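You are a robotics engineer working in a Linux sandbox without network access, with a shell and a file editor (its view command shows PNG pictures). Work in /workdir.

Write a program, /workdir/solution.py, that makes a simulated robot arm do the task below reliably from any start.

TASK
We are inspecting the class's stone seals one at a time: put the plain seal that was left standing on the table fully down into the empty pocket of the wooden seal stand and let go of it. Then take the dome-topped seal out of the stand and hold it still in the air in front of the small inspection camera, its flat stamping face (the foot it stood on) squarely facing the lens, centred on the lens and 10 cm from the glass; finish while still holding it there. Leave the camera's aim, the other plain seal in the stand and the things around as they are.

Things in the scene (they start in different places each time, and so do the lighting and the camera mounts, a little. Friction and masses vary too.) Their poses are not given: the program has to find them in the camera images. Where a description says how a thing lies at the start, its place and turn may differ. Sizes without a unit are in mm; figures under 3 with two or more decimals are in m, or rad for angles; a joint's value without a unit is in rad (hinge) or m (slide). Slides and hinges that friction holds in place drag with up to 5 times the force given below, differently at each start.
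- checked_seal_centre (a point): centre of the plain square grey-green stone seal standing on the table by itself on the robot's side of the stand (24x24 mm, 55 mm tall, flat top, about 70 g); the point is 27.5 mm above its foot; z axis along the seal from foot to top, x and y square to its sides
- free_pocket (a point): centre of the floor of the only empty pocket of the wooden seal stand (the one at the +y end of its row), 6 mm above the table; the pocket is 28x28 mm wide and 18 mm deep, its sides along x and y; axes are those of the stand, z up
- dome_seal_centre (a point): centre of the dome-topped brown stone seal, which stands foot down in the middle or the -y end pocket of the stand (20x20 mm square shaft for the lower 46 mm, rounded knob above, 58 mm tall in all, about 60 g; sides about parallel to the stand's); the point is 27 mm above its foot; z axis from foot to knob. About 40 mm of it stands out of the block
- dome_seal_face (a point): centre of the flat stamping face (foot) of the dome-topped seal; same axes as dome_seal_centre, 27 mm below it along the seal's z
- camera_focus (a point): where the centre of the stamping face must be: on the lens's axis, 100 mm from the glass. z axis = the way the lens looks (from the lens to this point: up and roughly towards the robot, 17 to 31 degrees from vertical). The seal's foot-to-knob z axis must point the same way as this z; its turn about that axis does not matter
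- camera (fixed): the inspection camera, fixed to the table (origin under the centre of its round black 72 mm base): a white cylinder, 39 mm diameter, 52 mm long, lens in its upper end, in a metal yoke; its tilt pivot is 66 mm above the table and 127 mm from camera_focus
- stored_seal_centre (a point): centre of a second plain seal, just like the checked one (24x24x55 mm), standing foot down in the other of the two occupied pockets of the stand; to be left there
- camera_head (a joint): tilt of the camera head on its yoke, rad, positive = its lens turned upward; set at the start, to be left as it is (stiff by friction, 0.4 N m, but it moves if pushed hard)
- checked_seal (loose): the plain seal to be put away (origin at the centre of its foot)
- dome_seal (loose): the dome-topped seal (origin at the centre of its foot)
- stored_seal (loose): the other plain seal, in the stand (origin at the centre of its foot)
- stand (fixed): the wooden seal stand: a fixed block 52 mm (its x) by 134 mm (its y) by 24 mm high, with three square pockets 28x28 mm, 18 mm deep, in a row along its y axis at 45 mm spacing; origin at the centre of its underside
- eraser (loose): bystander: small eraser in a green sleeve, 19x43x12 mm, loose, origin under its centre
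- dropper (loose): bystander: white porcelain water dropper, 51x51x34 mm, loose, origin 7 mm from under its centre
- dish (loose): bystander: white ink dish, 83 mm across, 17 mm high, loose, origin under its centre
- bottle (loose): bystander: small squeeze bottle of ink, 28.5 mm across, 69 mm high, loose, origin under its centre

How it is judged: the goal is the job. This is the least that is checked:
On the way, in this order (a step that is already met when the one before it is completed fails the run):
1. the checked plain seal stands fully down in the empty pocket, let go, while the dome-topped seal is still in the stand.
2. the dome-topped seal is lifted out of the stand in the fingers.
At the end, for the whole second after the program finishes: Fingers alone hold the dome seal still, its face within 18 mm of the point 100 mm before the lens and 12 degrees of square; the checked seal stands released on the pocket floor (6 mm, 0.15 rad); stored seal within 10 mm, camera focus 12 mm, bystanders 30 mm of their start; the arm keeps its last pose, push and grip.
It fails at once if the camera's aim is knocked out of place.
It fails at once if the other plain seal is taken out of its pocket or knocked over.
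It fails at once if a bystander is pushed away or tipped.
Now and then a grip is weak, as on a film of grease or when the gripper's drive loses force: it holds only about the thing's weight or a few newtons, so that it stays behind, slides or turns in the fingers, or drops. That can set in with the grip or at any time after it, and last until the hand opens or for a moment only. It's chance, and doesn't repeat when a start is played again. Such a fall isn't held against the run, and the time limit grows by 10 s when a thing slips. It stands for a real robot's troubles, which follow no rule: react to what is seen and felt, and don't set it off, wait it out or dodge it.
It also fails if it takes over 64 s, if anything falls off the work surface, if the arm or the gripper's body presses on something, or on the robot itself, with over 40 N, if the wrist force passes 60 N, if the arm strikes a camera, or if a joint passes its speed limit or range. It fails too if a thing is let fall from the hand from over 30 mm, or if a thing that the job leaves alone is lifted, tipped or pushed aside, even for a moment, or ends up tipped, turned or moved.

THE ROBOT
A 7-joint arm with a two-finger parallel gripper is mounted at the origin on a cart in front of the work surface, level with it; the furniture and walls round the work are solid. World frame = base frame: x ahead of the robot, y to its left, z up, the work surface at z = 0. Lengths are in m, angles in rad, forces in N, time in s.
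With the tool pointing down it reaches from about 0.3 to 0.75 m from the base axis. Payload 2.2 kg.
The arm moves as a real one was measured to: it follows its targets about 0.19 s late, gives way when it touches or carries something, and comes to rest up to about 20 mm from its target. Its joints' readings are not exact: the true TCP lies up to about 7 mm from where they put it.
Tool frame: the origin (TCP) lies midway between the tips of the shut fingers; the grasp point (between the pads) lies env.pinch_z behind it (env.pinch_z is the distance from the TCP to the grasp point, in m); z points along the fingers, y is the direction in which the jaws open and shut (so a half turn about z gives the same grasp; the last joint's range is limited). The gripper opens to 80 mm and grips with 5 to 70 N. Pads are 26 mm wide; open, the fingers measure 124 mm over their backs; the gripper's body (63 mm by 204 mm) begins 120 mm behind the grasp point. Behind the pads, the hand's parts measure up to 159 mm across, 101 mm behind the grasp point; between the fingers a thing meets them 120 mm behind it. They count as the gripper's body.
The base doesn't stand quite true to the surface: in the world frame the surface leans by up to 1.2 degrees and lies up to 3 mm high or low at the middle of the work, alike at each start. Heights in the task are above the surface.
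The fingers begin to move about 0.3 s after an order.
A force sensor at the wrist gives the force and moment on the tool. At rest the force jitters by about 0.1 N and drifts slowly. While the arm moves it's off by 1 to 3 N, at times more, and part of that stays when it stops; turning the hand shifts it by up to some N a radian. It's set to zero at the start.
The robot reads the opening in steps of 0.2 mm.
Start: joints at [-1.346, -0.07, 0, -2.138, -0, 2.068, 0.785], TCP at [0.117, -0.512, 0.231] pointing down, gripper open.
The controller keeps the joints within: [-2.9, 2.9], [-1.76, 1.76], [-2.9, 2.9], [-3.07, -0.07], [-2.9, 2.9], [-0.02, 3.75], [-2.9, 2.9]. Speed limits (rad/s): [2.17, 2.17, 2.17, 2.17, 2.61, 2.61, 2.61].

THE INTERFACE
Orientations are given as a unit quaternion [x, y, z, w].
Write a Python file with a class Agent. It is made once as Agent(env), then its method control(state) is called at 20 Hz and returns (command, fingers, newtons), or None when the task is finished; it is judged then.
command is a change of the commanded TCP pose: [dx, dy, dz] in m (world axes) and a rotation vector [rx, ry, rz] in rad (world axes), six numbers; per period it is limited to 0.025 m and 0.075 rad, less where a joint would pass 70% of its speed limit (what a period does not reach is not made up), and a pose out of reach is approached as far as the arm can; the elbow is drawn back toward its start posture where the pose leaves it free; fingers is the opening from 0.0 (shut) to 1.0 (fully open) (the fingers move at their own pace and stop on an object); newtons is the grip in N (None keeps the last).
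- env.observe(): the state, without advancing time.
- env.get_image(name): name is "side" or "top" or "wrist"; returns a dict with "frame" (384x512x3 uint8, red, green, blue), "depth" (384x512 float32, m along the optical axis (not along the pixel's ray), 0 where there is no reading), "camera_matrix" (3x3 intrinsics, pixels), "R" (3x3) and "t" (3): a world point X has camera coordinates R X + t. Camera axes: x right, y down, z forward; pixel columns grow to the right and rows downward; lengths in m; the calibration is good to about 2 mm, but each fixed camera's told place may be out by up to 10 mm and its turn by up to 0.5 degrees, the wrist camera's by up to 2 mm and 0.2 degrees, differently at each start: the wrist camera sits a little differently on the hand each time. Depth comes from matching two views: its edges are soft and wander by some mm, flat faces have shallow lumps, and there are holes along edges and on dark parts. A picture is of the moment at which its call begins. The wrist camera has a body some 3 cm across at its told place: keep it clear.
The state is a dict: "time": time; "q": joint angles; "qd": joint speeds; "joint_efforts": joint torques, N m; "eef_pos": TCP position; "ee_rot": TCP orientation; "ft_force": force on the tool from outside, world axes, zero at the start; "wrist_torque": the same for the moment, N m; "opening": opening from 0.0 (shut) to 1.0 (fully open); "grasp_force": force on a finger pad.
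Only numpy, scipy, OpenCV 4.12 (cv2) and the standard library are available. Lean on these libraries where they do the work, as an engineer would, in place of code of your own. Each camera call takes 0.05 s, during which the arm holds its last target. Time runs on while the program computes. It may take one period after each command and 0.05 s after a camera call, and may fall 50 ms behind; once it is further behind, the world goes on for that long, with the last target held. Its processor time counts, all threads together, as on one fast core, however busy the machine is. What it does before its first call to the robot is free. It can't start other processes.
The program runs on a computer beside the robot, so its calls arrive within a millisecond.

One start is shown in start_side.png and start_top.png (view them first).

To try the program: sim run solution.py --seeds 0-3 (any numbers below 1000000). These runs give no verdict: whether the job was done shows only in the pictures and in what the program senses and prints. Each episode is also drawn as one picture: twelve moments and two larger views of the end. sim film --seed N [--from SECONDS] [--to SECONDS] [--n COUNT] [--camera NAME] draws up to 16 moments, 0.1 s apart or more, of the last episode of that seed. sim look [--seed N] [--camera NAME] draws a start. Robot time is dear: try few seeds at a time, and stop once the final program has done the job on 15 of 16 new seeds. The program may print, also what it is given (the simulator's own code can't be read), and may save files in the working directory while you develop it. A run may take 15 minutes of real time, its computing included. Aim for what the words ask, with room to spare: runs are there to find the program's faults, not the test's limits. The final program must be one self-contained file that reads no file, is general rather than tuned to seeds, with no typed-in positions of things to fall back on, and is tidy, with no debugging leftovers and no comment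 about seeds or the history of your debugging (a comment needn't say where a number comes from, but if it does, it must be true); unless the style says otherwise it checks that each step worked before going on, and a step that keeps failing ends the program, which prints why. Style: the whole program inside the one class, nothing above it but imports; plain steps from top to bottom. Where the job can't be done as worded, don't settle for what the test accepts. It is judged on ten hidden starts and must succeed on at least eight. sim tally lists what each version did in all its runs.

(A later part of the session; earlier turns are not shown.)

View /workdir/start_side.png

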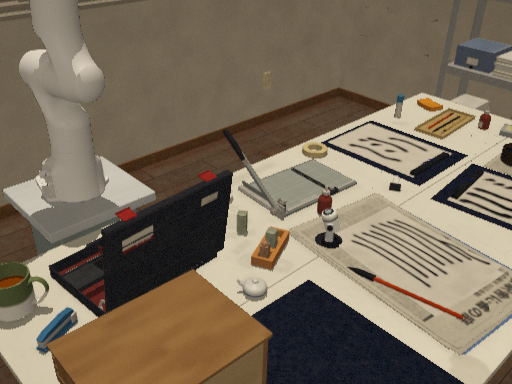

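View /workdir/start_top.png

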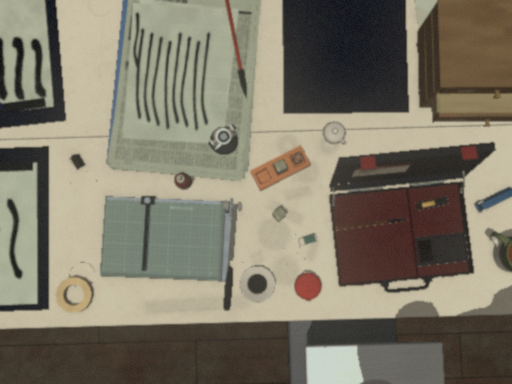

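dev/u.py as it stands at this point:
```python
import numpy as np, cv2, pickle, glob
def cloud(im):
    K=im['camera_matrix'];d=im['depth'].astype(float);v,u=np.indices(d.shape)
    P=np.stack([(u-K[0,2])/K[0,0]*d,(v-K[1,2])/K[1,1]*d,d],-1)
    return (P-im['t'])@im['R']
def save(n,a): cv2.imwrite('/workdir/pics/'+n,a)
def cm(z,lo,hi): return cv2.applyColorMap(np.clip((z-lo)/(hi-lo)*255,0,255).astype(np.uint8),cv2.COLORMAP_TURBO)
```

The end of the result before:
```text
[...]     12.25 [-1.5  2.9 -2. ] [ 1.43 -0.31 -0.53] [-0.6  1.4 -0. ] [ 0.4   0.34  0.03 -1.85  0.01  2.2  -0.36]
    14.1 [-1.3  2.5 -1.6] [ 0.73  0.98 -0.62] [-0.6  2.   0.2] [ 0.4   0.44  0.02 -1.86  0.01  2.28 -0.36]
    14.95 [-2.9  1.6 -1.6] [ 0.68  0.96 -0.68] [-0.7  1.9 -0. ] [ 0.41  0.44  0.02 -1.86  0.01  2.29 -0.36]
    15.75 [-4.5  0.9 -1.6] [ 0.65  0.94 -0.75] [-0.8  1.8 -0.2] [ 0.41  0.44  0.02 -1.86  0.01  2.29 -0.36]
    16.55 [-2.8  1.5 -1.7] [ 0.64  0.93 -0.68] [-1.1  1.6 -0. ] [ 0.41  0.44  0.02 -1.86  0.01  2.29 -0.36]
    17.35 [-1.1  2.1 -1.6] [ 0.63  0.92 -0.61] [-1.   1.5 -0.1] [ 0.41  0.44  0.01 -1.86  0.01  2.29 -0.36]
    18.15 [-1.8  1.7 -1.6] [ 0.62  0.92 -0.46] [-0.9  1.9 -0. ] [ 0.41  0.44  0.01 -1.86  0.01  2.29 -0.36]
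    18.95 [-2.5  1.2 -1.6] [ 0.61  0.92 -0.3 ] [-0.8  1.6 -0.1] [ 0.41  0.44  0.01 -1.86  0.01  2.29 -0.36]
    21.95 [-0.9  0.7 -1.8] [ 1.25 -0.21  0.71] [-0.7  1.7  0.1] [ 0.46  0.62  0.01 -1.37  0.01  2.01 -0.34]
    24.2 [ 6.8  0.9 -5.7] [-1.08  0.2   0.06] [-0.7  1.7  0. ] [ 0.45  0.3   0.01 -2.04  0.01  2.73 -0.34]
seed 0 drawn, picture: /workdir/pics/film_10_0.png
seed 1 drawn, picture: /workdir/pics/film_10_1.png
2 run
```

```bash
cd /workdir/dev; cat > v1.py <<'E'
from u import *
for k,f in enumerate(sorted(glob.glob('../data/p1_*'))):
    log,ims=pickle.load(open(f,'rb'))
    T=[]
    for im in ims[2:]:
        P=cloud(im);b=cm(P[...,2],-.01,.1); b[im['depth']==0]=0
        T.append(np.vstack([im['frame'][...,::-1],b]))
    save('a%d.png'%k,np.vstack([np.hstack(T[:4]),np.hstack(T[4:8])]))
E
python3 v1.py
```

View /workdir/pics/a0.png

View /workdir/pics/a1.png

View /workdir/pics/film_10_0.png

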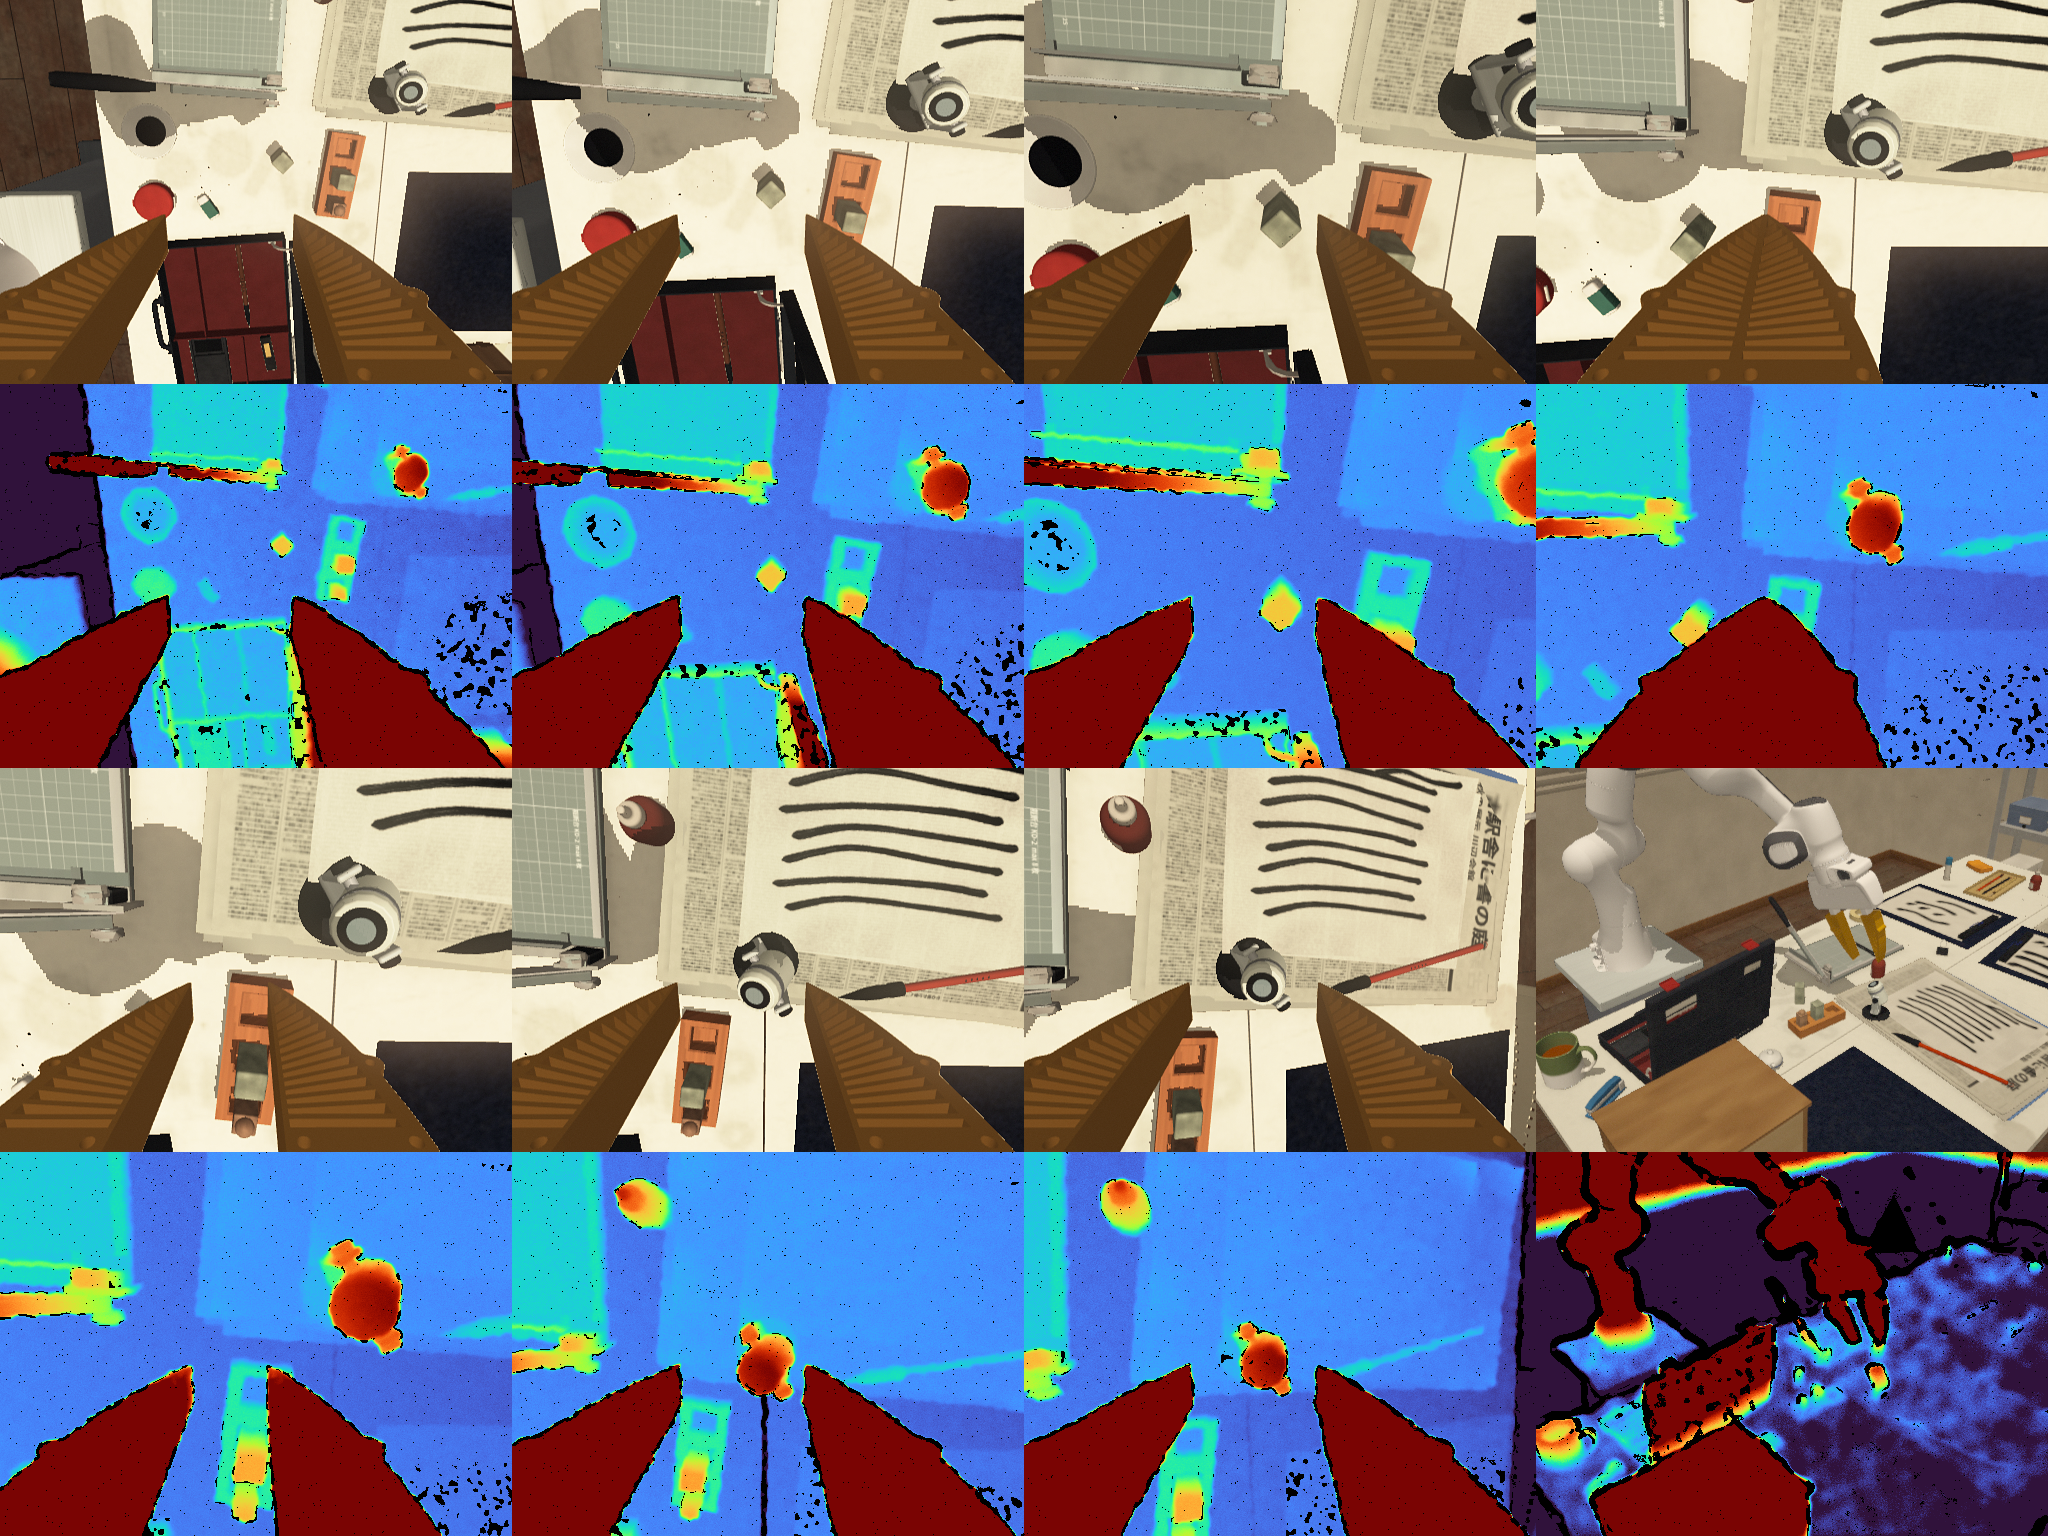

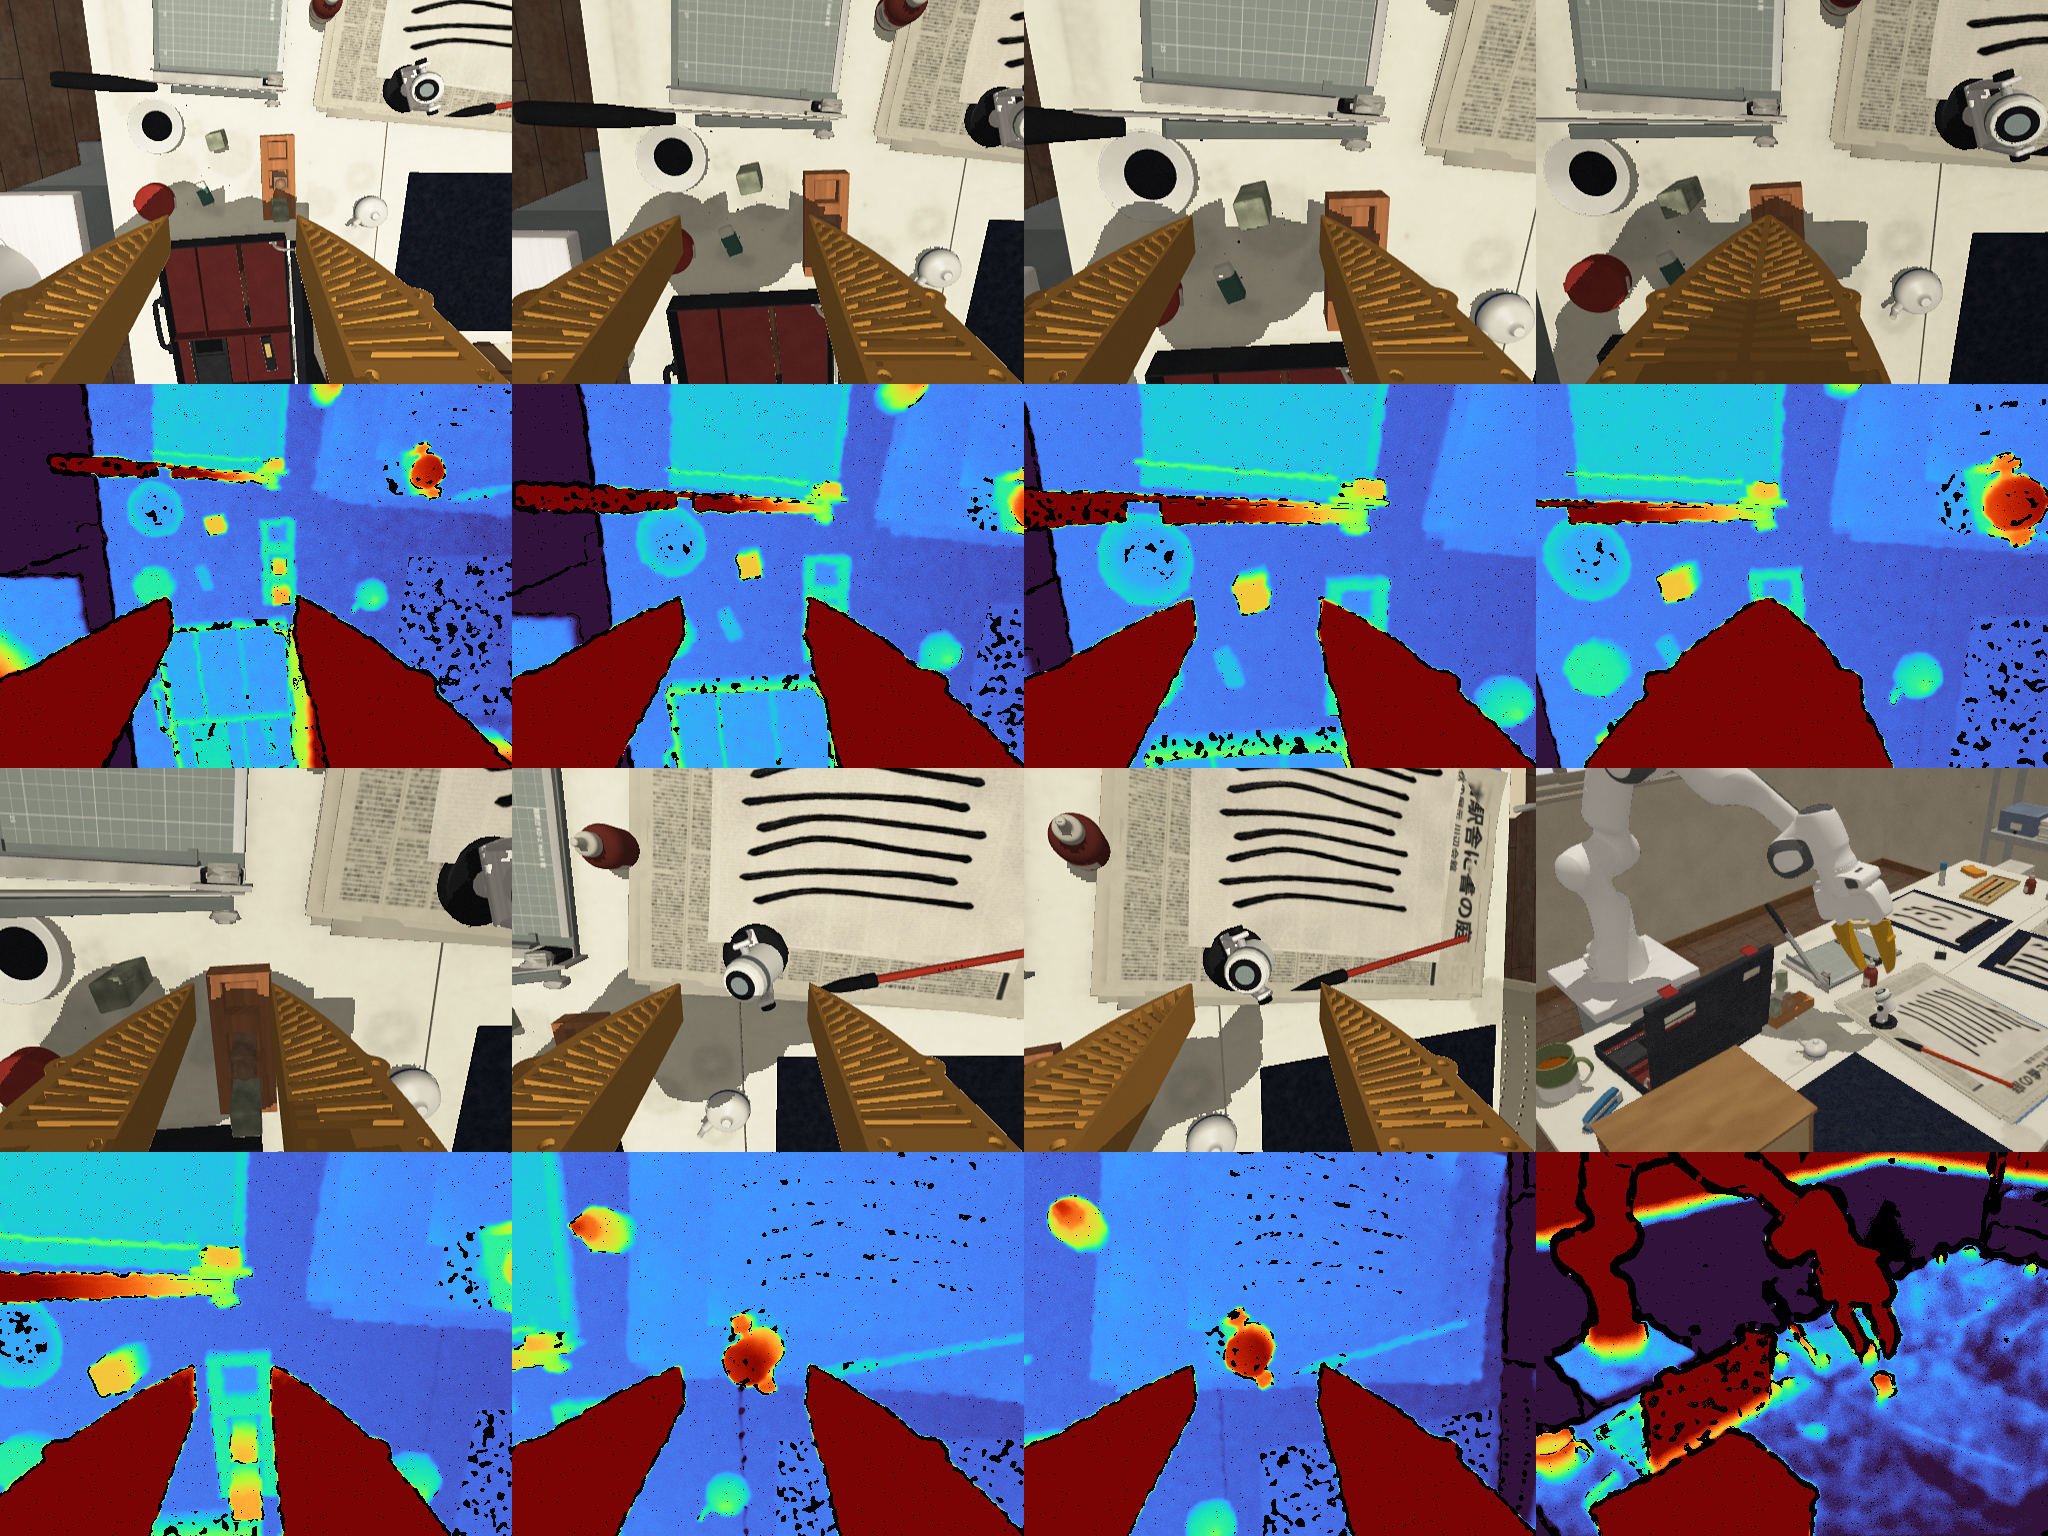

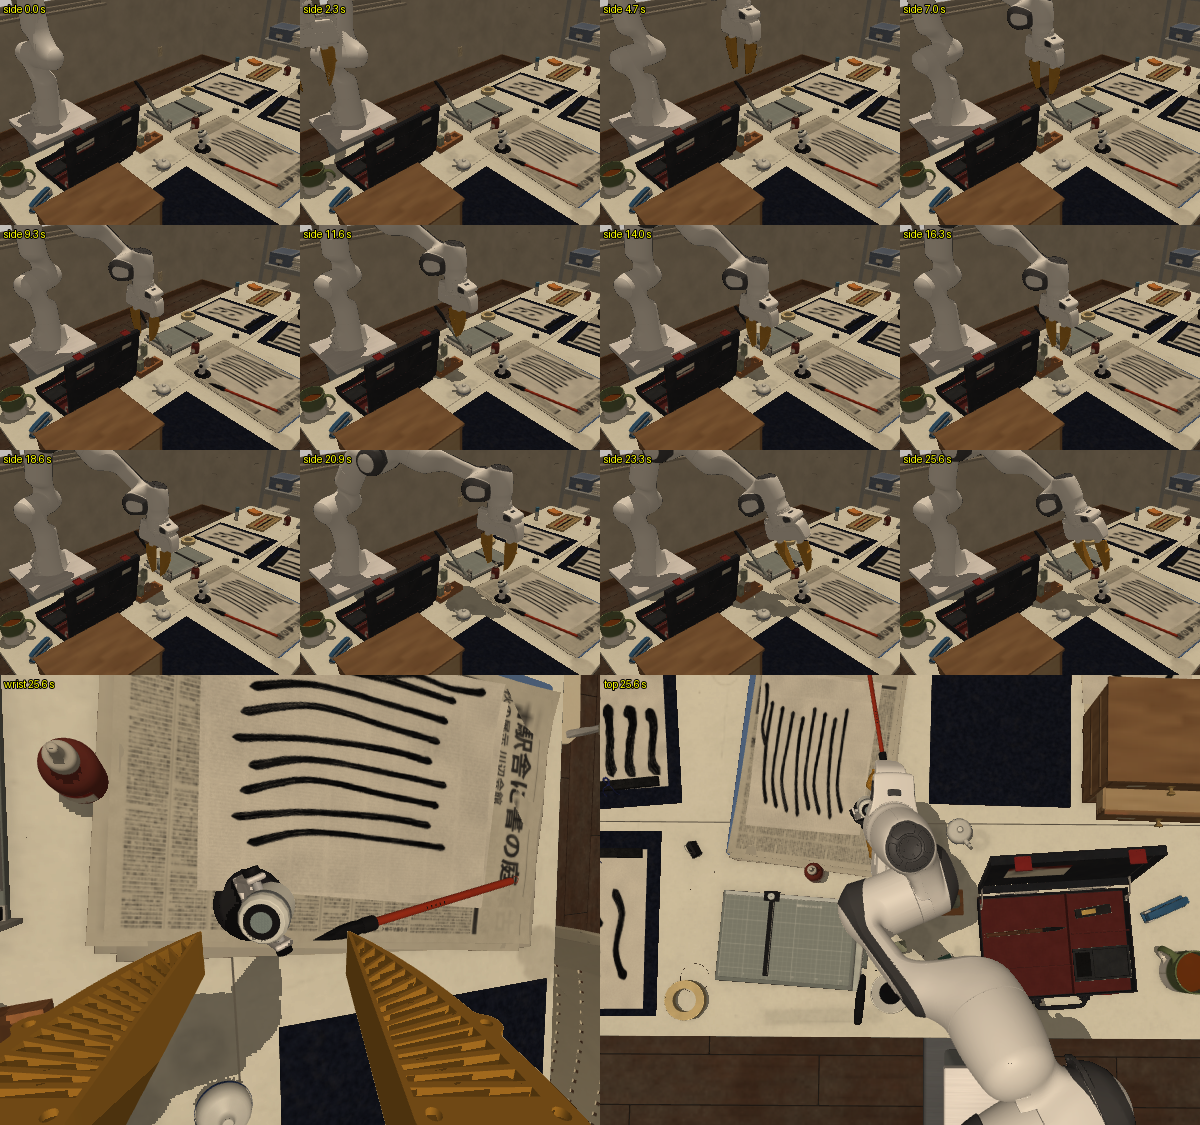

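```bash
cd /workdir/dev; cat > v2.py <<'E'
from u import *
from scipy.spatial.transform import Rotation as Rot
np.set_printoptions(precision=4,suppress=True,linewidth=150)
fs=sorted(glob.glob('../data/p1_*'))
A=[pickle.load(open(f,'rb')) for f in fs]
def crop(im,u,v,s=50):
    P=cloud(im);b=cm(P[...,2],-.01,.1); b[im['depth']==0]=0
    return cv2.resize(np.vstack([x[v-s:v+s,u-s:u+s] for x in (im['frame'][...,::-1],b)]),(400,800),interpolation=cv2.INTER_CUBIC)
a=A[0][1];b=A[1][1]
save('a.png',np.vstack([np.hstack([crop(a[6],355,145,60),crop(a[7],250,210),crop(a[8],235,205),crop(b[7],240,200),crop(b[8],220,195)]),
 np.hstack([crop(a[6],245,320,60),crop(a[4],255,215),crop(a[4],365,210,60),crop(b[2],275,175),crop(a[7],185,310,60)])]))
for log,ims in A:
  for im in ims[2:9]:
    P=cloud(im);m=(im['depth']>0)&(abs(P[...,2])<.012)&(P[...,0]>.3)&(P[...,0]<.7)&(P[...,1]>.11)&(P[...,1]<.28)
    Q=P[m];X=np.c_[Q[:,:2]-[.5,.2],np.ones(len(Q))];w=np.ones(len(Q),bool)
    for i in range(5):
        c=np.linalg.lstsq(X[w],Q[w,2],rcond=None)[0];r=Q[:,2]-X@c;w=abs(r)<2*r[w].std()
    st=im['st'];R=Rot.from_quat(st['ee_rot'])
    print(c,r[w].std().round(5),R.inv().apply(-im['R'].T@im['t']-st['eef_pos']),(R.inv()*Rot.from_matrix(im['R'].T)).as_rotvec())
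log=A[0][0]
for st,p,q in log[110:290:2]: print(round(st['time'],2),p,(st['eef_pos']-p)*1000,st['ft_force'].round(1),round(st['opening'],3),round(st['grasp_force'],1))
E
python3 v2.py
```

View /workdir/pics/a.png

```text
[-0.0148 -0.0078  0.0066] 0.00078 [ 0.0817  0.0155 -0.1863] [-0.2226 -0.2245  1.559 ]
[-0.0145 -0.0069  0.0063] 0.00065 [ 0.0816  0.0155 -0.1863] [-0.2225 -0.2245  1.5584]
[-0.0148 -0.0056  0.0056] 0.00056 [ 0.0817  0.0155 -0.1863] [-0.2224 -0.2244  1.5583]
[-0.014  -0.0068  0.0066] 0.00058 [ 0.0817  0.0155 -0.1863] [-0.2224 -0.2244  1.5584]
[-0.014  -0.0072  0.0064] 0.00053 [ 0.0817  0.0155 -0.1863] [-0.2225 -0.2244  1.5583]
[-0.0127 -0.0067  0.0077] 0.00059 [ 0.0817  0.0155 -0.1863] [-0.2225 -0.2245  1.5584]
[-0.0139 -0.0062  0.0063] 0.00066 [ 0.0816  0.0155 -0.1863] [-0.2225 -0.2245  1.5584]
[-0.0176 -0.008   0.0038] 0.0008 [ 0.0817  0.0155 -0.1863] [-0.2226 -0.2245  1.559 ]
[-0.0171 -0.0052  0.0039] 0.00065 [ 0.0816  0.0155 -0.1862] [-0.2225 -0.2245  1.5584]
[-0.0177 -0.0045  0.0038] 0.00055 [ 0.0816  0.0155 -0.1863] [-0.2225 -0.2244  1.5584]
[-0.017  -0.0049  0.0044] 0.00059 [ 0.0817  0.0155 -0.1863] [-0.2226 -0.2244  1.5584]
[-0.0169 -0.0046  0.0044] 0.00054 [ 0.0817  0.0155 -0.1863] [-0.2225 -0.2244  1.5584]
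[-0.0148 -0.0068  0.0065] 0.00059 [ 0.0817  0.0155 -0.1863] [-0.2225 -0.2244  1.5583]
[-0.0163 -0.0068  0.0055] 0.00066 [ 0.0817  0.0155 -0.1863] [-0.2225 -0.2244  1.5584]
5.6 [0.45 0.22 0.32] [-5.5338  1.4135 -2.7392] [-0.9  1.9  0.3] 1.0 0.0
5.7 [0.4501 0.22   0.3195] [-5.6517  1.3097 -2.219 ] [-1.   1.7  0.2] 1.0 0.0
5.85 [0.4512 0.2204 0.3154] [-6.7387  0.9057  1.776 ] [-0.9  1.7  0.3] 1.0 0.0
5.95 [0.4533 0.2211 0.3076] [-8.7971  0.1425  9.3652] [-1.4  1.8  0.2] 1.0 0.0
6.05 [0.4562 0.2221 0.2965] [-10.7415  -0.5006  19.1516] [-0.8  1.   1.1] 1.0 0.0
6.15 [0.4597 0.2234 0.283 ] [-11.5116  -0.56    29.1919] [-0.8  2.   0.5] 1.0 0.0
6.25 [0.4637 0.2247 0.2678] [-11.4313  -0.4284  36.6453] [-0.9  2.7  1.8] 1.0 0.0
6.35 [0.4678 0.2261 0.2522] [-11.2423  -0.4942  40.1873] [-1.8  1.6 -0.1] 1.0 0.0
6.45 [0.4717 0.2275 0.237 ] [-10.9855  -0.5924  40.1182] [ 0.1  1.5 -0.7] 1.0 0.0
6.55 [0.4753 0.2287 0.2235] [-10.4027  -0.6042  37.2762] [-1.2  3.3  1.1] 1.0 0.0
6.65 [0.4782 0.2297 0.2124] [-9.4134 -0.4166 32.1848] [-0.7  0.5 -0.1] 1.0 0.0
6.75 [0.4803 0.2304 0.2046] [-7.9593  0.0002 25.2135] [-0.1  1.4  0.3] 1.0 0.0
6.85 [0.4813 0.2308 0.2005] [-6.0481  0.6182 16.7038] [-0.8  2.5 -1.5] 1.0 0.0
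6.95 [0.4815 0.2309 0.2   ] [-3.8773  1.4012  7.6684] [-2.   2.1 -0. ] 1.0 0.0
7.05 [0.4815 0.2309 0.2   ] [-2.3522  2.0286  1.7238] [ 0.1  1.6 -1. ] 1.0 0.0
7.15 [0.4815 0.2309 0.2   ] [-1.6991  2.3661 -0.7011] [-1.   2.1 -0.2] 1.0 0.0
7.25 [0.4815 0.2309 0.2   ] [-1.5331  2.5704 -0.8723] [-1.   1.4 -0. ] 1.0 0.0
7.35 [0.4815 0.2309 0.2   ] [-1.5241  2.7566 -0.8626] [-1.3  1.3  0.1] 1.0 0.0
7.45 [0.4815 0.2309 0.2   ] [-1.5125  2.8601 -0.8377] [-1.   1.4  0.2] 1.0 0.0
7.55 [0.4815 0.2309 0.2   ] [-1.5088  2.8563 -0.8413] [-1.1  1.4  0. ] 1.0 0.0
7.65 [0.4815 0.2309 0.2   ] [-1.4808  2.8392 -0.8251] [-1.1  1.4  0.1] 1.0 0.0
7.75 [0.4815 0.2309 0.2   ] [-1.4622  2.8086 -0.8144] [-1.1  1.3  0.3] 1.0 0.0
7.85 [0.4815 0.2309 0.2   ] [-1.4527  2.7681 -0.8281] [-1.1  1.5  0.2] 1.0 0.0
7.95 [0.4815 0.2309 0.1994] [-1.4743  2.8044 -0.2207] [-1.   1.4  0.2] 1.0 0.0
8.1 [0.4815 0.2309 0.1946] [-1.4618  2.8004  4.6348] [-1.1  1.4  0.3] 1.0 0.0
8.2 [0.4815 0.2309 0.1854] [-1.313   2.8247 13.8161] [-0.9  1.8  0.2] 1.0 0.0
8.3 [0.4815 0.2309 0.1727] [-0.8592  2.9644 25.129 ] [-1.5  2.1  1.5] 1.0 0.0
8.4 [0.4815 0.2309 0.1578] [-0.5336  2.9803 34.5162] [-0.2  1.6  1.5] 1.0 0.0
8.5 [0.4815 0.2309 0.1422] [-0.5109  2.8721 39.7427] [-0.7  1.6  0.3] 1.0 0.0
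8.6 [0.4815 0.2309 0.1273] [-0.6608  2.671  40.392 ] [-1.6  3.3 -0.6] 1.0 0.0
8.7 [0.4815 0.2309 0.1146] [-0.9472  2.3885 36.8003] [-0.6  1.4 -1. ] 1.0 0.0
8.8 [0.4815 0.2309 0.1054] [-1.2282  2.1209 29.7832] [-0.3  0.9 -0.3] 1.0 0.0
8.9 [0.4815 0.2309 0.1006] [-1.5155  1.9161 20.0956] [-1.8  0.7 -2. ] 1.0 0.0
9.0 [0.4815 0.2309 0.1   ] [-1.6838  1.8512  9.3129] [-1.   1.2 -1.3] 1.0 0.0
9.1 [0.4815 0.2309 0.1   ] [-1.6823  1.8979  2.0395] [-0.8  0.9 -0.8] 1.0 0.0
9.2 [0.4815 0.2309 0.1   ] [-1.4696  2.0416 -0.926 ] [-0.4  1.7  0.2] 1.0 0.0
9.3 [0.4815 0.2309 0.1   ] [-1.2172  2.1428 -1.1638] [-0.5  1.9  0.3] 1.0 0.0
9.4 [0.4815 0.2309 0.1   ] [-1.0632  2.2028 -1.1356] [-0.9  1.8  0.1] 1.0 0.0
9.5 [0.4815 0.2309 0.1   ] [-1.0165  2.229  -1.1321] [-0.7  1.7  0.2] 1.0 0.0
9.6 [0.4815 0.2309 0.1   ] [-0.9638  2.1704 -1.131 ] [-0.7  1.8  0.3] 1.0 0.0
9.7 [0.4815 0.2309 0.1   ] [-0.9298  2.1    -1.1521] [-0.7  1.7  0.4] 1.0 0.0
9.8 [0.4815 0.2309 0.1   ] [-0.8957  2.0536 -1.1336] [-0.9  1.6  0.6] 1.0 0.0
9.9 [0.4815 0.2309 0.1   ] [-0.8882  1.9875 -1.1797] [-0.9  1.7  0.3] 1.0 0.0
10.0 [0.4819 0.231  0.1002] [-1.2786  1.8101 -1.3557] [-0.8  1.7  0.2] 1.0 0.0
10.15 [0.4852 0.2321 0.1015] [-4.5436  0.7093 -2.7082] [-0.8  1.7  0.3] 1.0 0.0
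10.25 [0.4916 0.2341 0.1041] [-10.8695  -1.4051  -5.3208] [-0.8  1.6  0.3] 1.0 0.0
10.35 [0.5006 0.237  0.1078] [-19.3775  -4.393   -8.7297] [-0.9  1.2  0.1] 1.0 0.0
10.45 [0.5117 0.2405 0.1123] [-27.0358  -7.0186 -10.8516] [-1.3  1.4  1.2] 0.922 0.0
10.55 [0.524  0.2445 0.1174] [-31.4995  -8.2581 -11.3789] [-1.4  0.2 -1.1] 0.806 0.0
10.65 [0.5368 0.2486 0.1226] [-34.4224  -8.9571 -11.2676] [-0.8  1.2 -0.8] 0.682 0.0
10.75 [0.5491 0.2525 0.1277] [-35.7672  -9.1806 -10.6504] [-1.1  1.9 -1.1] 0.558 0.0
10.85 [0.5602 0.256  0.1322] [-34.8032  -8.7616  -9.4927] [-2.   3.2  1.2] 0.432 0.0
10.95 [0.5692 0.2589 0.1359] [-31.598   -7.6447  -7.952 ] [-0.1  2.7  1.6] 0.308 0.0
11.05 [0.5756 0.261  0.1385] [-26.3868  -5.89    -6.096 ] [-1.8  1.6  1.5] 0.184 0.0
11.15 [0.5789 0.262  0.1398] [-19.4719  -3.5732  -4.0052] [ 0.1  1.5 -0.3] 0.061 0.0
11.25 [0.5793 0.2622 0.14  ] [-11.7022  -0.9622  -1.9435] [0.2 1.9 0.7] 0.007 0.0
11.35 [0.5793 0.2622 0.14  ] [-6.1064  1.0296 -1.0543] [0.1 2.8 0.3] 0.005 0.0
11.45 [0.5793 0.2622 0.14  ] [-3.1895  2.1562 -1.3204] [-0.3  1.3 -0.1] 0.005 0.0
11.55 [0.5793 0.2622 0.14  ] [-2.0779  2.7389 -1.9133] [-0.5  1.4  0.3] 0.005 0.0
11.65 [0.5793 0.2622 0.14  ] [-1.7989  3.0248 -2.2741] [-0.6  1.4 -0.1] 0.005 0.0
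11.75 [0.5793 0.2622 0.14  ] [-1.7279  3.1037 -2.2538] [-0.6  1.5 -0.1] 0.005 0.0
11.85 [0.5793 0.2622 0.14  ] [-1.6695  3.1275 -2.1355] [-0.8  1.3  0.1] 0.005 0.0
11.95 [0.5793 0.2622 0.14  ] [-1.6101  3.0957 -2.0482] [-0.6  1.3 -0. ] 0.005 0.0
12.05 [0.5793 0.2622 0.14  ] [-1.5549  3.039  -2.0273] [-0.6  1.3 -0.1] 0.005 0.0
12.15 [0.5793 0.2622 0.14  ] [-1.5416  2.9753 -2.0406] [-0.7  1.3 -0.2] 0.005 0.0
12.25 [0.5793 0.2622 0.1394] [-1.5209  2.9201 -1.467 ] [-0.6  1.4 -0. ] 0.005 0.0
12.4 [0.5793 0.2622 0.1349] [-1.5089  2.8667  2.9848] [-0.6  1.2  0.1] 0.005 0.0
12.5 [0.5793 0.2622 0.1267] [-1.5504  2.8088 11.039 ] [-0.9  1.5  0.7] 0.005 0.0
12.6 [0.5793 0.2622 0.1159] [-2.062   2.5406 19.993 ] [-0.8  2.1  1.1] 0.005 0.0
12.7 [0.5793 0.2622 0.1041] [-3.451   1.9076 26.8019] [-1.3  1.5  2.4] 0.082 0.0
12.8 [0.5793 0.2622 0.0933] [-4.1787  1.4795 29.5881] [-0.8  1.2  0.6] 0.201 0.0
12.9 [0.5793 0.2622 0.0851] [-3.2415  1.8344 27.2876] [1.5 2.1 0.5] 0.325 0.0
13.0 [0.5793 0.2622 0.0806] [-2.4071  2.1722 19.8291] [-0.8  0.3  1.2] 0.448 0.0
13.1 [0.5793 0.2622 0.08  ] [-2.0558  2.3009  9.4968] [-1.4  2.9 -0.2] 0.565 0.0
13.2 [0.5793 0.2622 0.08  ] [-1.8962  2.3735  1.878 ] [-1.   1.8  0.2] 0.596 0.0
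13.3 [0.5793 0.2622 0.08  ] [-1.7722  2.4189 -1.4008] [-0.2  2.3 -0.2] 0.6 0.0
13.4 [0.5793 0.2622 0.08  ] [-1.6074  2.5111 -1.6733] [-0.5  1.7  0.4] 0.6 0.0
13.5 [0.5793 0.2622 0.08  ] [-1.4178  2.5883 -1.621 ] [-0.6  1.9  0.3] 0.6 0.0
13.6 [0.5793 0.2622 0.08  ] [-1.386   2.6243 -1.635 ] [-0.5  1.7  0.3] 0.6 0.0
13.7 [0.5793 0.2622 0.08  ] [-1.3606  2.6269 -1.6157] [-0.5  1.8  0.1] 0.6 0.0
13.8 [0.5793 0.2622 0.08  ] [-1.3282  2.5886 -1.6178] [-0.5  1.8  0.2] 0.6 0.0
13.9 [0.5793 0.2622 0.08  ] [-1.3213  2.5752 -1.6097] [-0.5  1.9  0.2] 0.6 0.0
14.0 [0.5793 0.2622 0.08  ] [-1.3033  2.5359 -1.6168] [-0.5  1.9  0.1] 0.6 0.0
14.1 [0.5803 0.2622 0.08  ] [-2.2992  2.5211 -1.6188] [-0.6  2.   0.2] 0.6 0.0
14.25 [0.5813 0.2622 0.08  ] [-3.2976  2.4789 -1.6352] [-0.5  1.9  0.3] 0.6 0.0
14.35 [0.5813 0.2622 0.08  ] [-3.1858  2.2865 -1.6253] [-0.6  1.8  0.2] 0.6 0.0
14.45 [0.5813 0.2622 0.08  ] [-3.0161  1.9167 -1.6285] [-1.1  2.1 -0.1] 0.6 0.0
14.55 [0.5813 0.2622 0.08  ] [-2.9157  1.6786 -1.6239] [-0.8  1.9 -0.1] 0.6 0.0
14.65 [0.5813 0.2622 0.08  ] [-2.9086  1.6394 -1.6501] [-0.7  1.8  0. ] 0.6 0.0
14.75 [0.5813 0.2622 0.08  ] [-2.8947  1.6261 -1.6419] [-0.6  1.9 -0.1] 0.6 0.0
```

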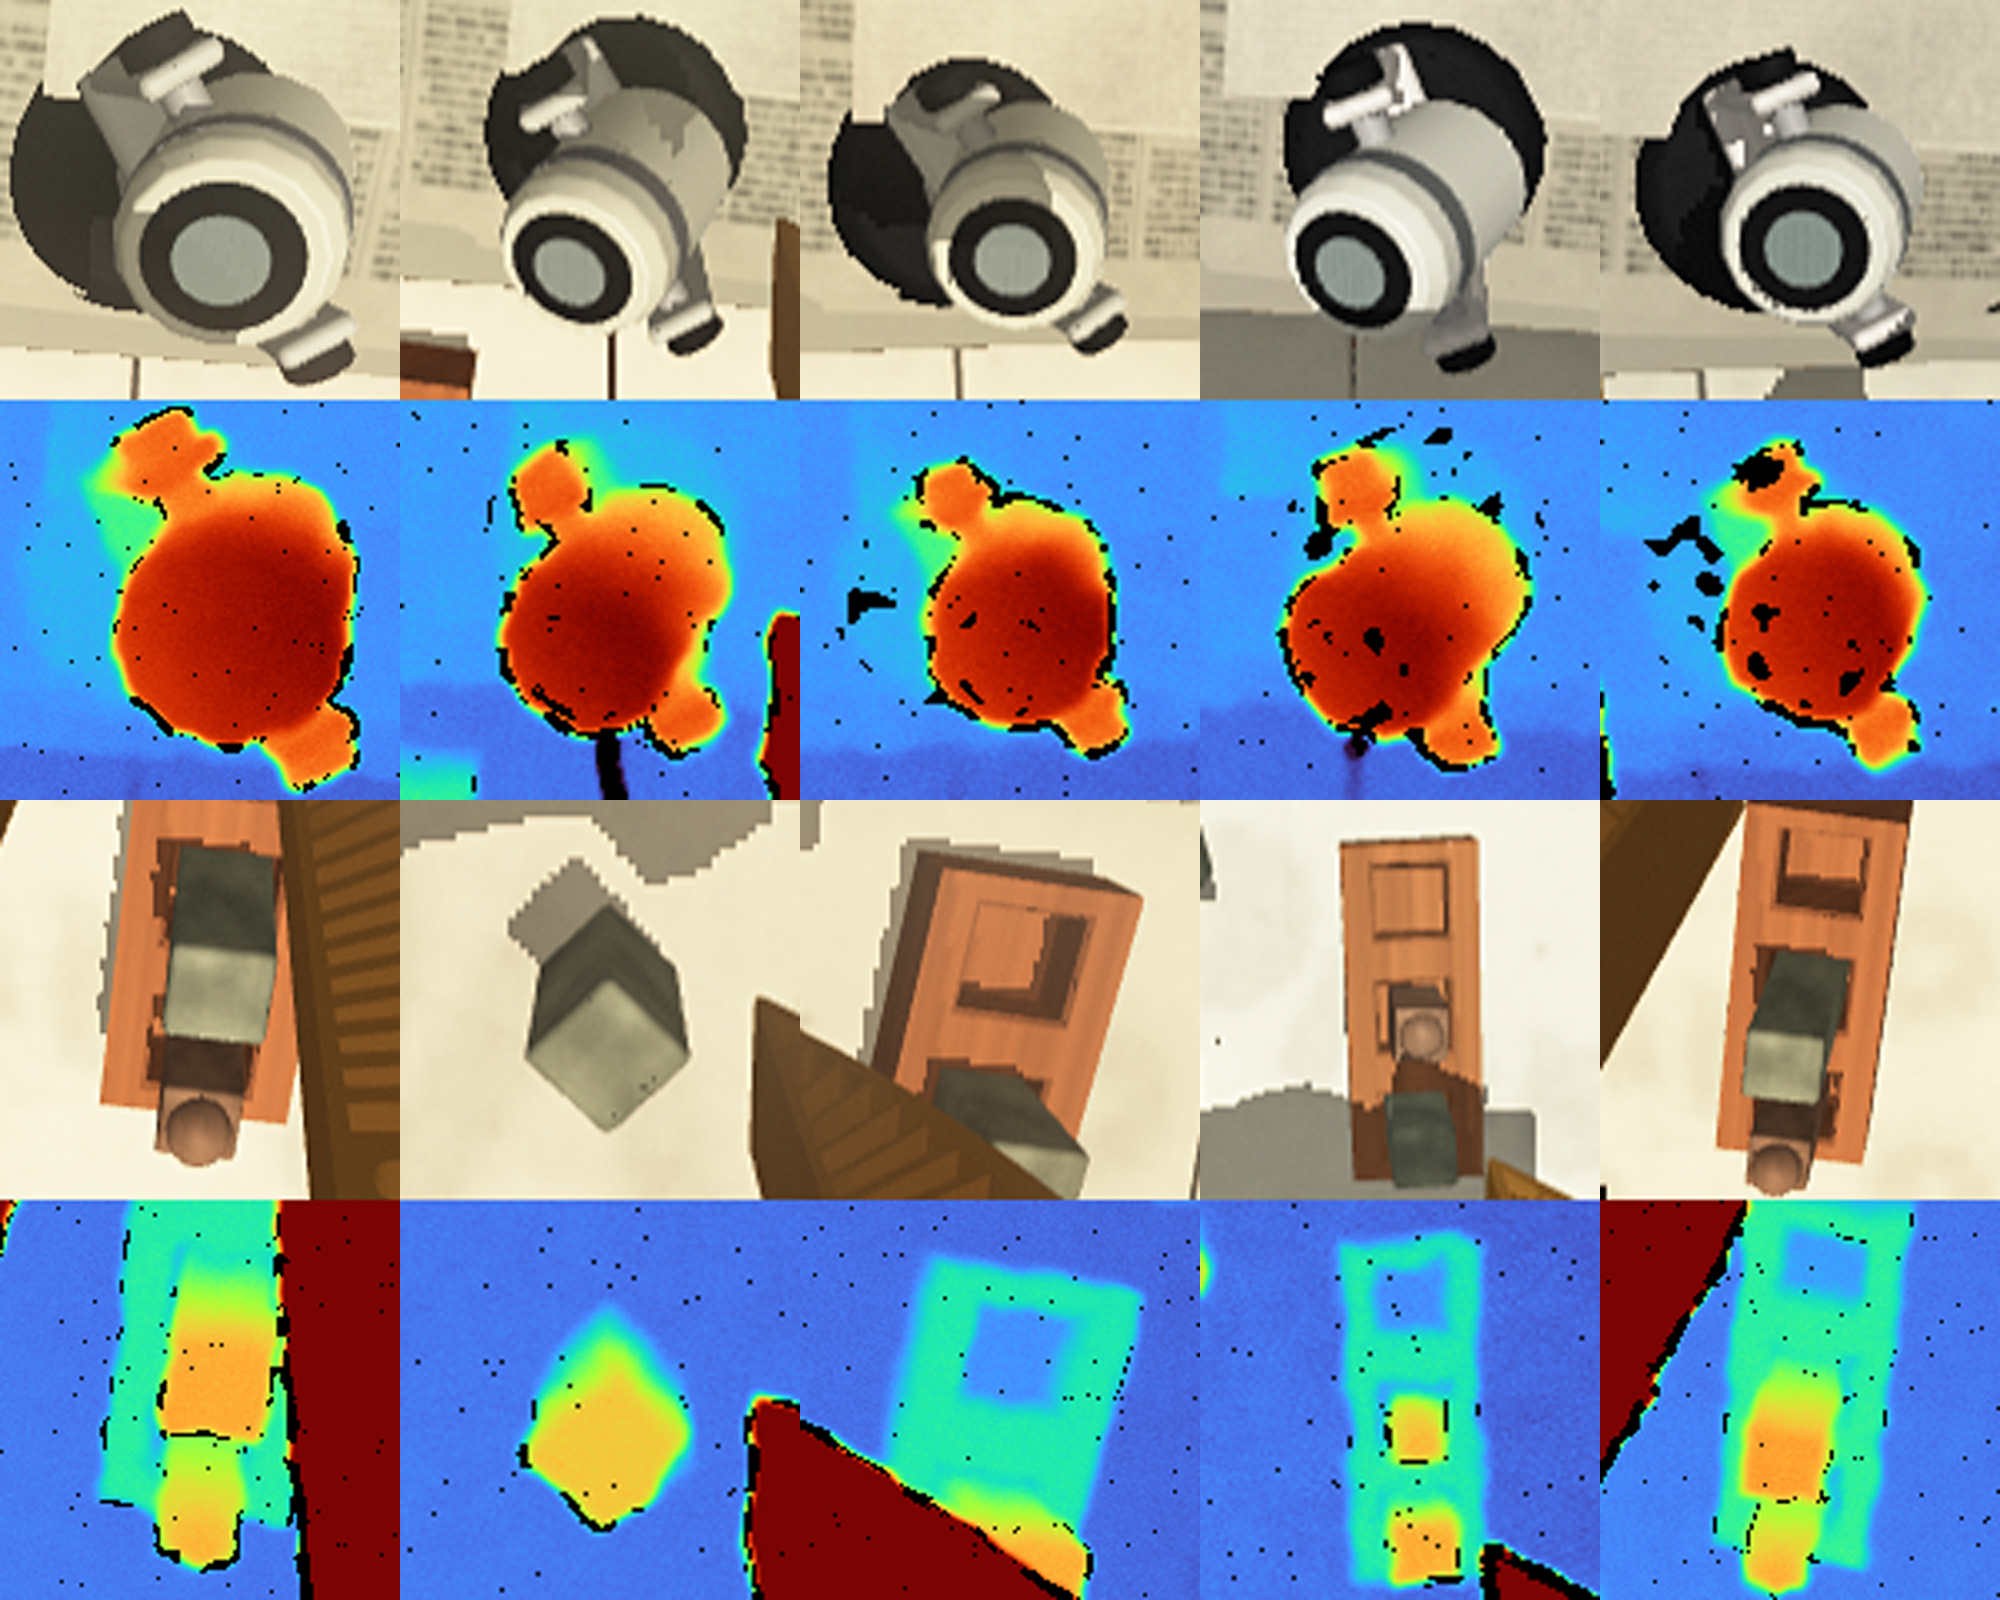

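```bash
cd /workdir/dev; cat > v3.py <<'E'
from u import *
from scipy.spatial.transform import Rotation as Rot
np.set_printoptions(precision=3,suppress=True,linewidth=150)
A=[pickle.load(open(f,'rb')) for f in sorted(glob.glob('../data/p1_*'))]
for log,ims in A:
    im=ims[2];st=im['st'];P=Rot.from_quat(st['ee_rot']).inv().apply(cloud(im).reshape(-1,3)-st['eef_pos'])*1000
    h=cv2.cvtColor(im['frame'],cv2.COLOR_RGB2HSV).reshape(-1,3)
    d=im['depth'];ok=((cv2.dilate(d,np.ones((3,3)))-cv2.erode(d,np.ones((3,3))))<.01).ravel()&(d.ravel()>0)
    for z in range(0,-120,-10):
        for s in(1,-1):
            m=ok&(P[:,2]<z)&(P[:,2]>z-10)&(P[:,1]*s>0)&(abs(P[:,1])<100)&(abs(P[:,0])<40)
            if m.sum()>5: print(z,'x',np.percentile(P[m,0],[1,99]).round(1),'y',np.percentile(P[m,1],[1,99]).round(1),end=' | ')
        print()
log=A[0][0]
t=np.array([l[0]['time'] for l in log]);p=np.array([l[1] for l in log]);e=np.array([l[0]['eef_pos'] for l in log])
dp=np.diff(p,axis=0);de=np.diff(e,axis=0)
n=108
X=np.stack([dp[12-k:n-k].ravel() for k in range(1,11)],1)
from scipy.optimize import nnls
print(nnls(X,de[12:n].ravel()))
for f in sorted(glob.glob('../data/start*')):
    im=pickle.load(open(f,'rb'))['top'];P=cloud(im);h=cv2.cvtColor(im['frame'],cv2.COLOR_RGB2HSV)
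    m=((h[...,0]>6)&(h[...,0]<19)&(h[...,1]>110)&(h[...,2]>70)).astype(np.uint8)
    n,l,s,c=cv2.connectedComponentsWithStats(m)
    for i in range(1,n):
        if s[i,4]>100:
            k=(l==i)&(im['depth']>0);r=cv2.minAreaRect(P[k][:,:2].astype(np.float32));print(np.array(r[0]),np.array(r[1]),round(r[2]),np.median(h[k],0),s[i,4],end=' | ')
    print()
E
python3 v3.py
```

```text
0 x [-6.3  9.6] y [-40.9 -39.6] | 
-10 x [ 6.9 10.9] y [39.4 47.5] | -10 x [-10.8  10.7] y [-48.  -39.2] | 
-20 x [-4.4 11.2] y [39.  52.2] | -20 x [-10.8  11.2] y [-52.1 -39.3] | 
-30 x [-2.1 10.9] y [39. 55.] | -30 x [-11.6  10.9] y [-55.6 -39.1] | 
-40 x [-6.6 11. ] y [38.6 59.7] | -40 x [-11.   11.2] y [-60.  -39.4] | 
-50 x [-6.7 11.5] y [38.6 63.8] | -50 x [-11.5  11.1] y [-64.1 -39.5] | 
-60 x [-7.5 11.4] y [39.  67.3] | -60 x [-11.3  11.3] y [-66.9 -39.5] | 
-70 x [-8.  11.3] y [38.9 70.3] | -70 x [-11.6  11.4] y [-70.5 -39.4] | 
-80 x [-7.7 11.6] y [39.  76.2] | -80 x [-11.6  11.4] y [-76.6 -39.1] | 
-90 x [-9.2 11.8] y [39.1 75.2] | -90 x [-12.   11.5] y [-72.9 -39.3] | 
-100 x [-7.3 11.6] y [39.  76.1] | -100 x [-10.6  11.5] y [-66.4 -39.2] | 
-110 x [ 3. 12.] y [39.3 77.1] | -110 x [-1.  11.7] y [-58.1 -39.4] | 
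0 x [-9.3  9.3] y [-41.2 -38.4] | 
-10 x [ 0.6 10.5] y [41.7 50.6] | -10 x [-11.    9.8] y [-47.3 -37.6] | 
-20 x [-3.9 10.4] y [41.4 53.7] | -20 x [-11.2  10.2] y [-51.3 -37.8] | 
-30 x [-7.  10.7] y [41.1 58.2] | -30 x [-11.5  10. ] y [-55.3 -38. ] | 
-40 x [-8.5 10.6] y [41.1 62.8] | -40 x [-12.   10.1] y [-58.5 -37.5] | 
-50 x [-7.7 10.9] y [41. 67.] | -50 x [-11.4  10.2] y [-62.4 -37.7] | 
-60 x [-8.5 10.7] y [41.  70.5] | -60 x [-11.1  10.7] y [-65.9 -37.8] | 
-70 x [-7.9 10.9] y [41. 73.] | -70 x [-12.4  10.8] y [-69.  -37.7] | 
-80 x [-9.3 11. ] y [41.2 78.8] | -80 x [-12.3  10.8] y [-75.4 -37.5] | 
-90 x [-9.9 10.8] y [41.  77.1] | -90 x [-12.9  10.7] y [-72.6 -37.6] | 
-100 x [-8.4 11. ] y [41.3 78.5] | -100 x [-10.9  10.7] y [-66.1 -37.8] | 
-110 x [ 2.4 11.3] y [41.3 79.7] | -110 x [-0.8 10.9] y [-58.1 -37.6] | 
(array([0.   , 0.   , 0.176, 0.09 , 0.477, 0.276, 0.   , 0.   , 0.   , 0.   ]), 0.00989044887814284)
[ 0.778 -0.203] [0.17  0.164] 89 [ 16. 122. 117.] 6256 | [ 0.656 -0.233] [0.016 0.192] 0 [ 16. 117. 112.] 343 | [0.58  0.204] [0.134 0.053] 82 [ 12. 148. 155.] 1040 | [0.423 0.027] [0.012 0.113] 6 [  9. 124.  76.] 150 | [ 0.342 -0.309] [0.042 0.076] 89 [ 10. 176. 106.] 429 | 
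[ 0.809 -0.215] [0.182 0.197] 88 [ 15. 121. 116.] 7173 | [ 0.672 -0.202] [0.109 0.014] 88 [ 15. 119. 112.] 173 | [0.531 0.195] [0.133 0.052] 69 [ 13.  142.  148.5] 940 | [ 0.357 -0.321] [0.077 0.033] 4 [ 10. 177. 103.] 310 | 
[ 0.807 -0.212] [0.163 0.214] 88 [ 14. 120. 116.] 6308 | [ 0.871 -0.14 ] [0.012 0.075] 79 [ 15. 115.  72.] 104 | [ 0.666 -0.175] [0.017 0.061] 5 [ 13.  119.5 112.5] 112 | [ 0.665 -0.253] [0.096 0.013] 89 [ 15. 114. 114.] 127 | [0.494 0.188] [0.051 0.134] 2 [ 12. 139. 147.] 952 | 
[ 0.815 -0.219] [0.16  0.221] 88 [ 14. 119. 117.] 6239 | [ 0.667 -0.188] [0.064 0.017] 89 [ 12. 119. 102.] 117 | [0.505 0.199] [0.131 0.051] 66 [ 13. 137. 144.] 916 | [ 0.353 -0.326] [0.028 0.071] 86 [ 10. 171. 104.] 243 | 
[0.547 0.219] [0.131 0.052] 88 [ 13. 141. 191.] 995 | [0.419 0.019] [0.01  0.115] 6 [ 10. 125.  86.] 139 | [ 0.339 -0.312] [0.036 0.075] 89 [ 10.  179.5 125. ] 367 | 
[0.521 0.239] [0.132 0.052] 81 [ 13. 147. 171.] 955 | [0.426 0.015] [0.009 0.116] 6 [  9. 128.  82.] 145 | [ 0.347 -0.319] [0.047 0.076] 90 [ 10. 180. 124.] 431 | 
[0.596 0.197] [0.129 0.051] 64 [ 13. 122. 167.] 739 | [ 0.353 -0.323] [0.05  0.074] 88 [  9. 152. 109.] 491 | 
[ 0.854 -0.249] [0.12  0.043] 83 [ 15. 113.  95.] 320 | [ 0.818 -0.283] [0.028 0.054] 3 [ 16. 113.  95.] 117 | [0.548 0.226] [0.132 0.052] 76 [ 13. 141. 133.] 957 | [ 0.356 -0.329] [0.061 0.074] 89 [ 10. 179. 101.] 607 |
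```

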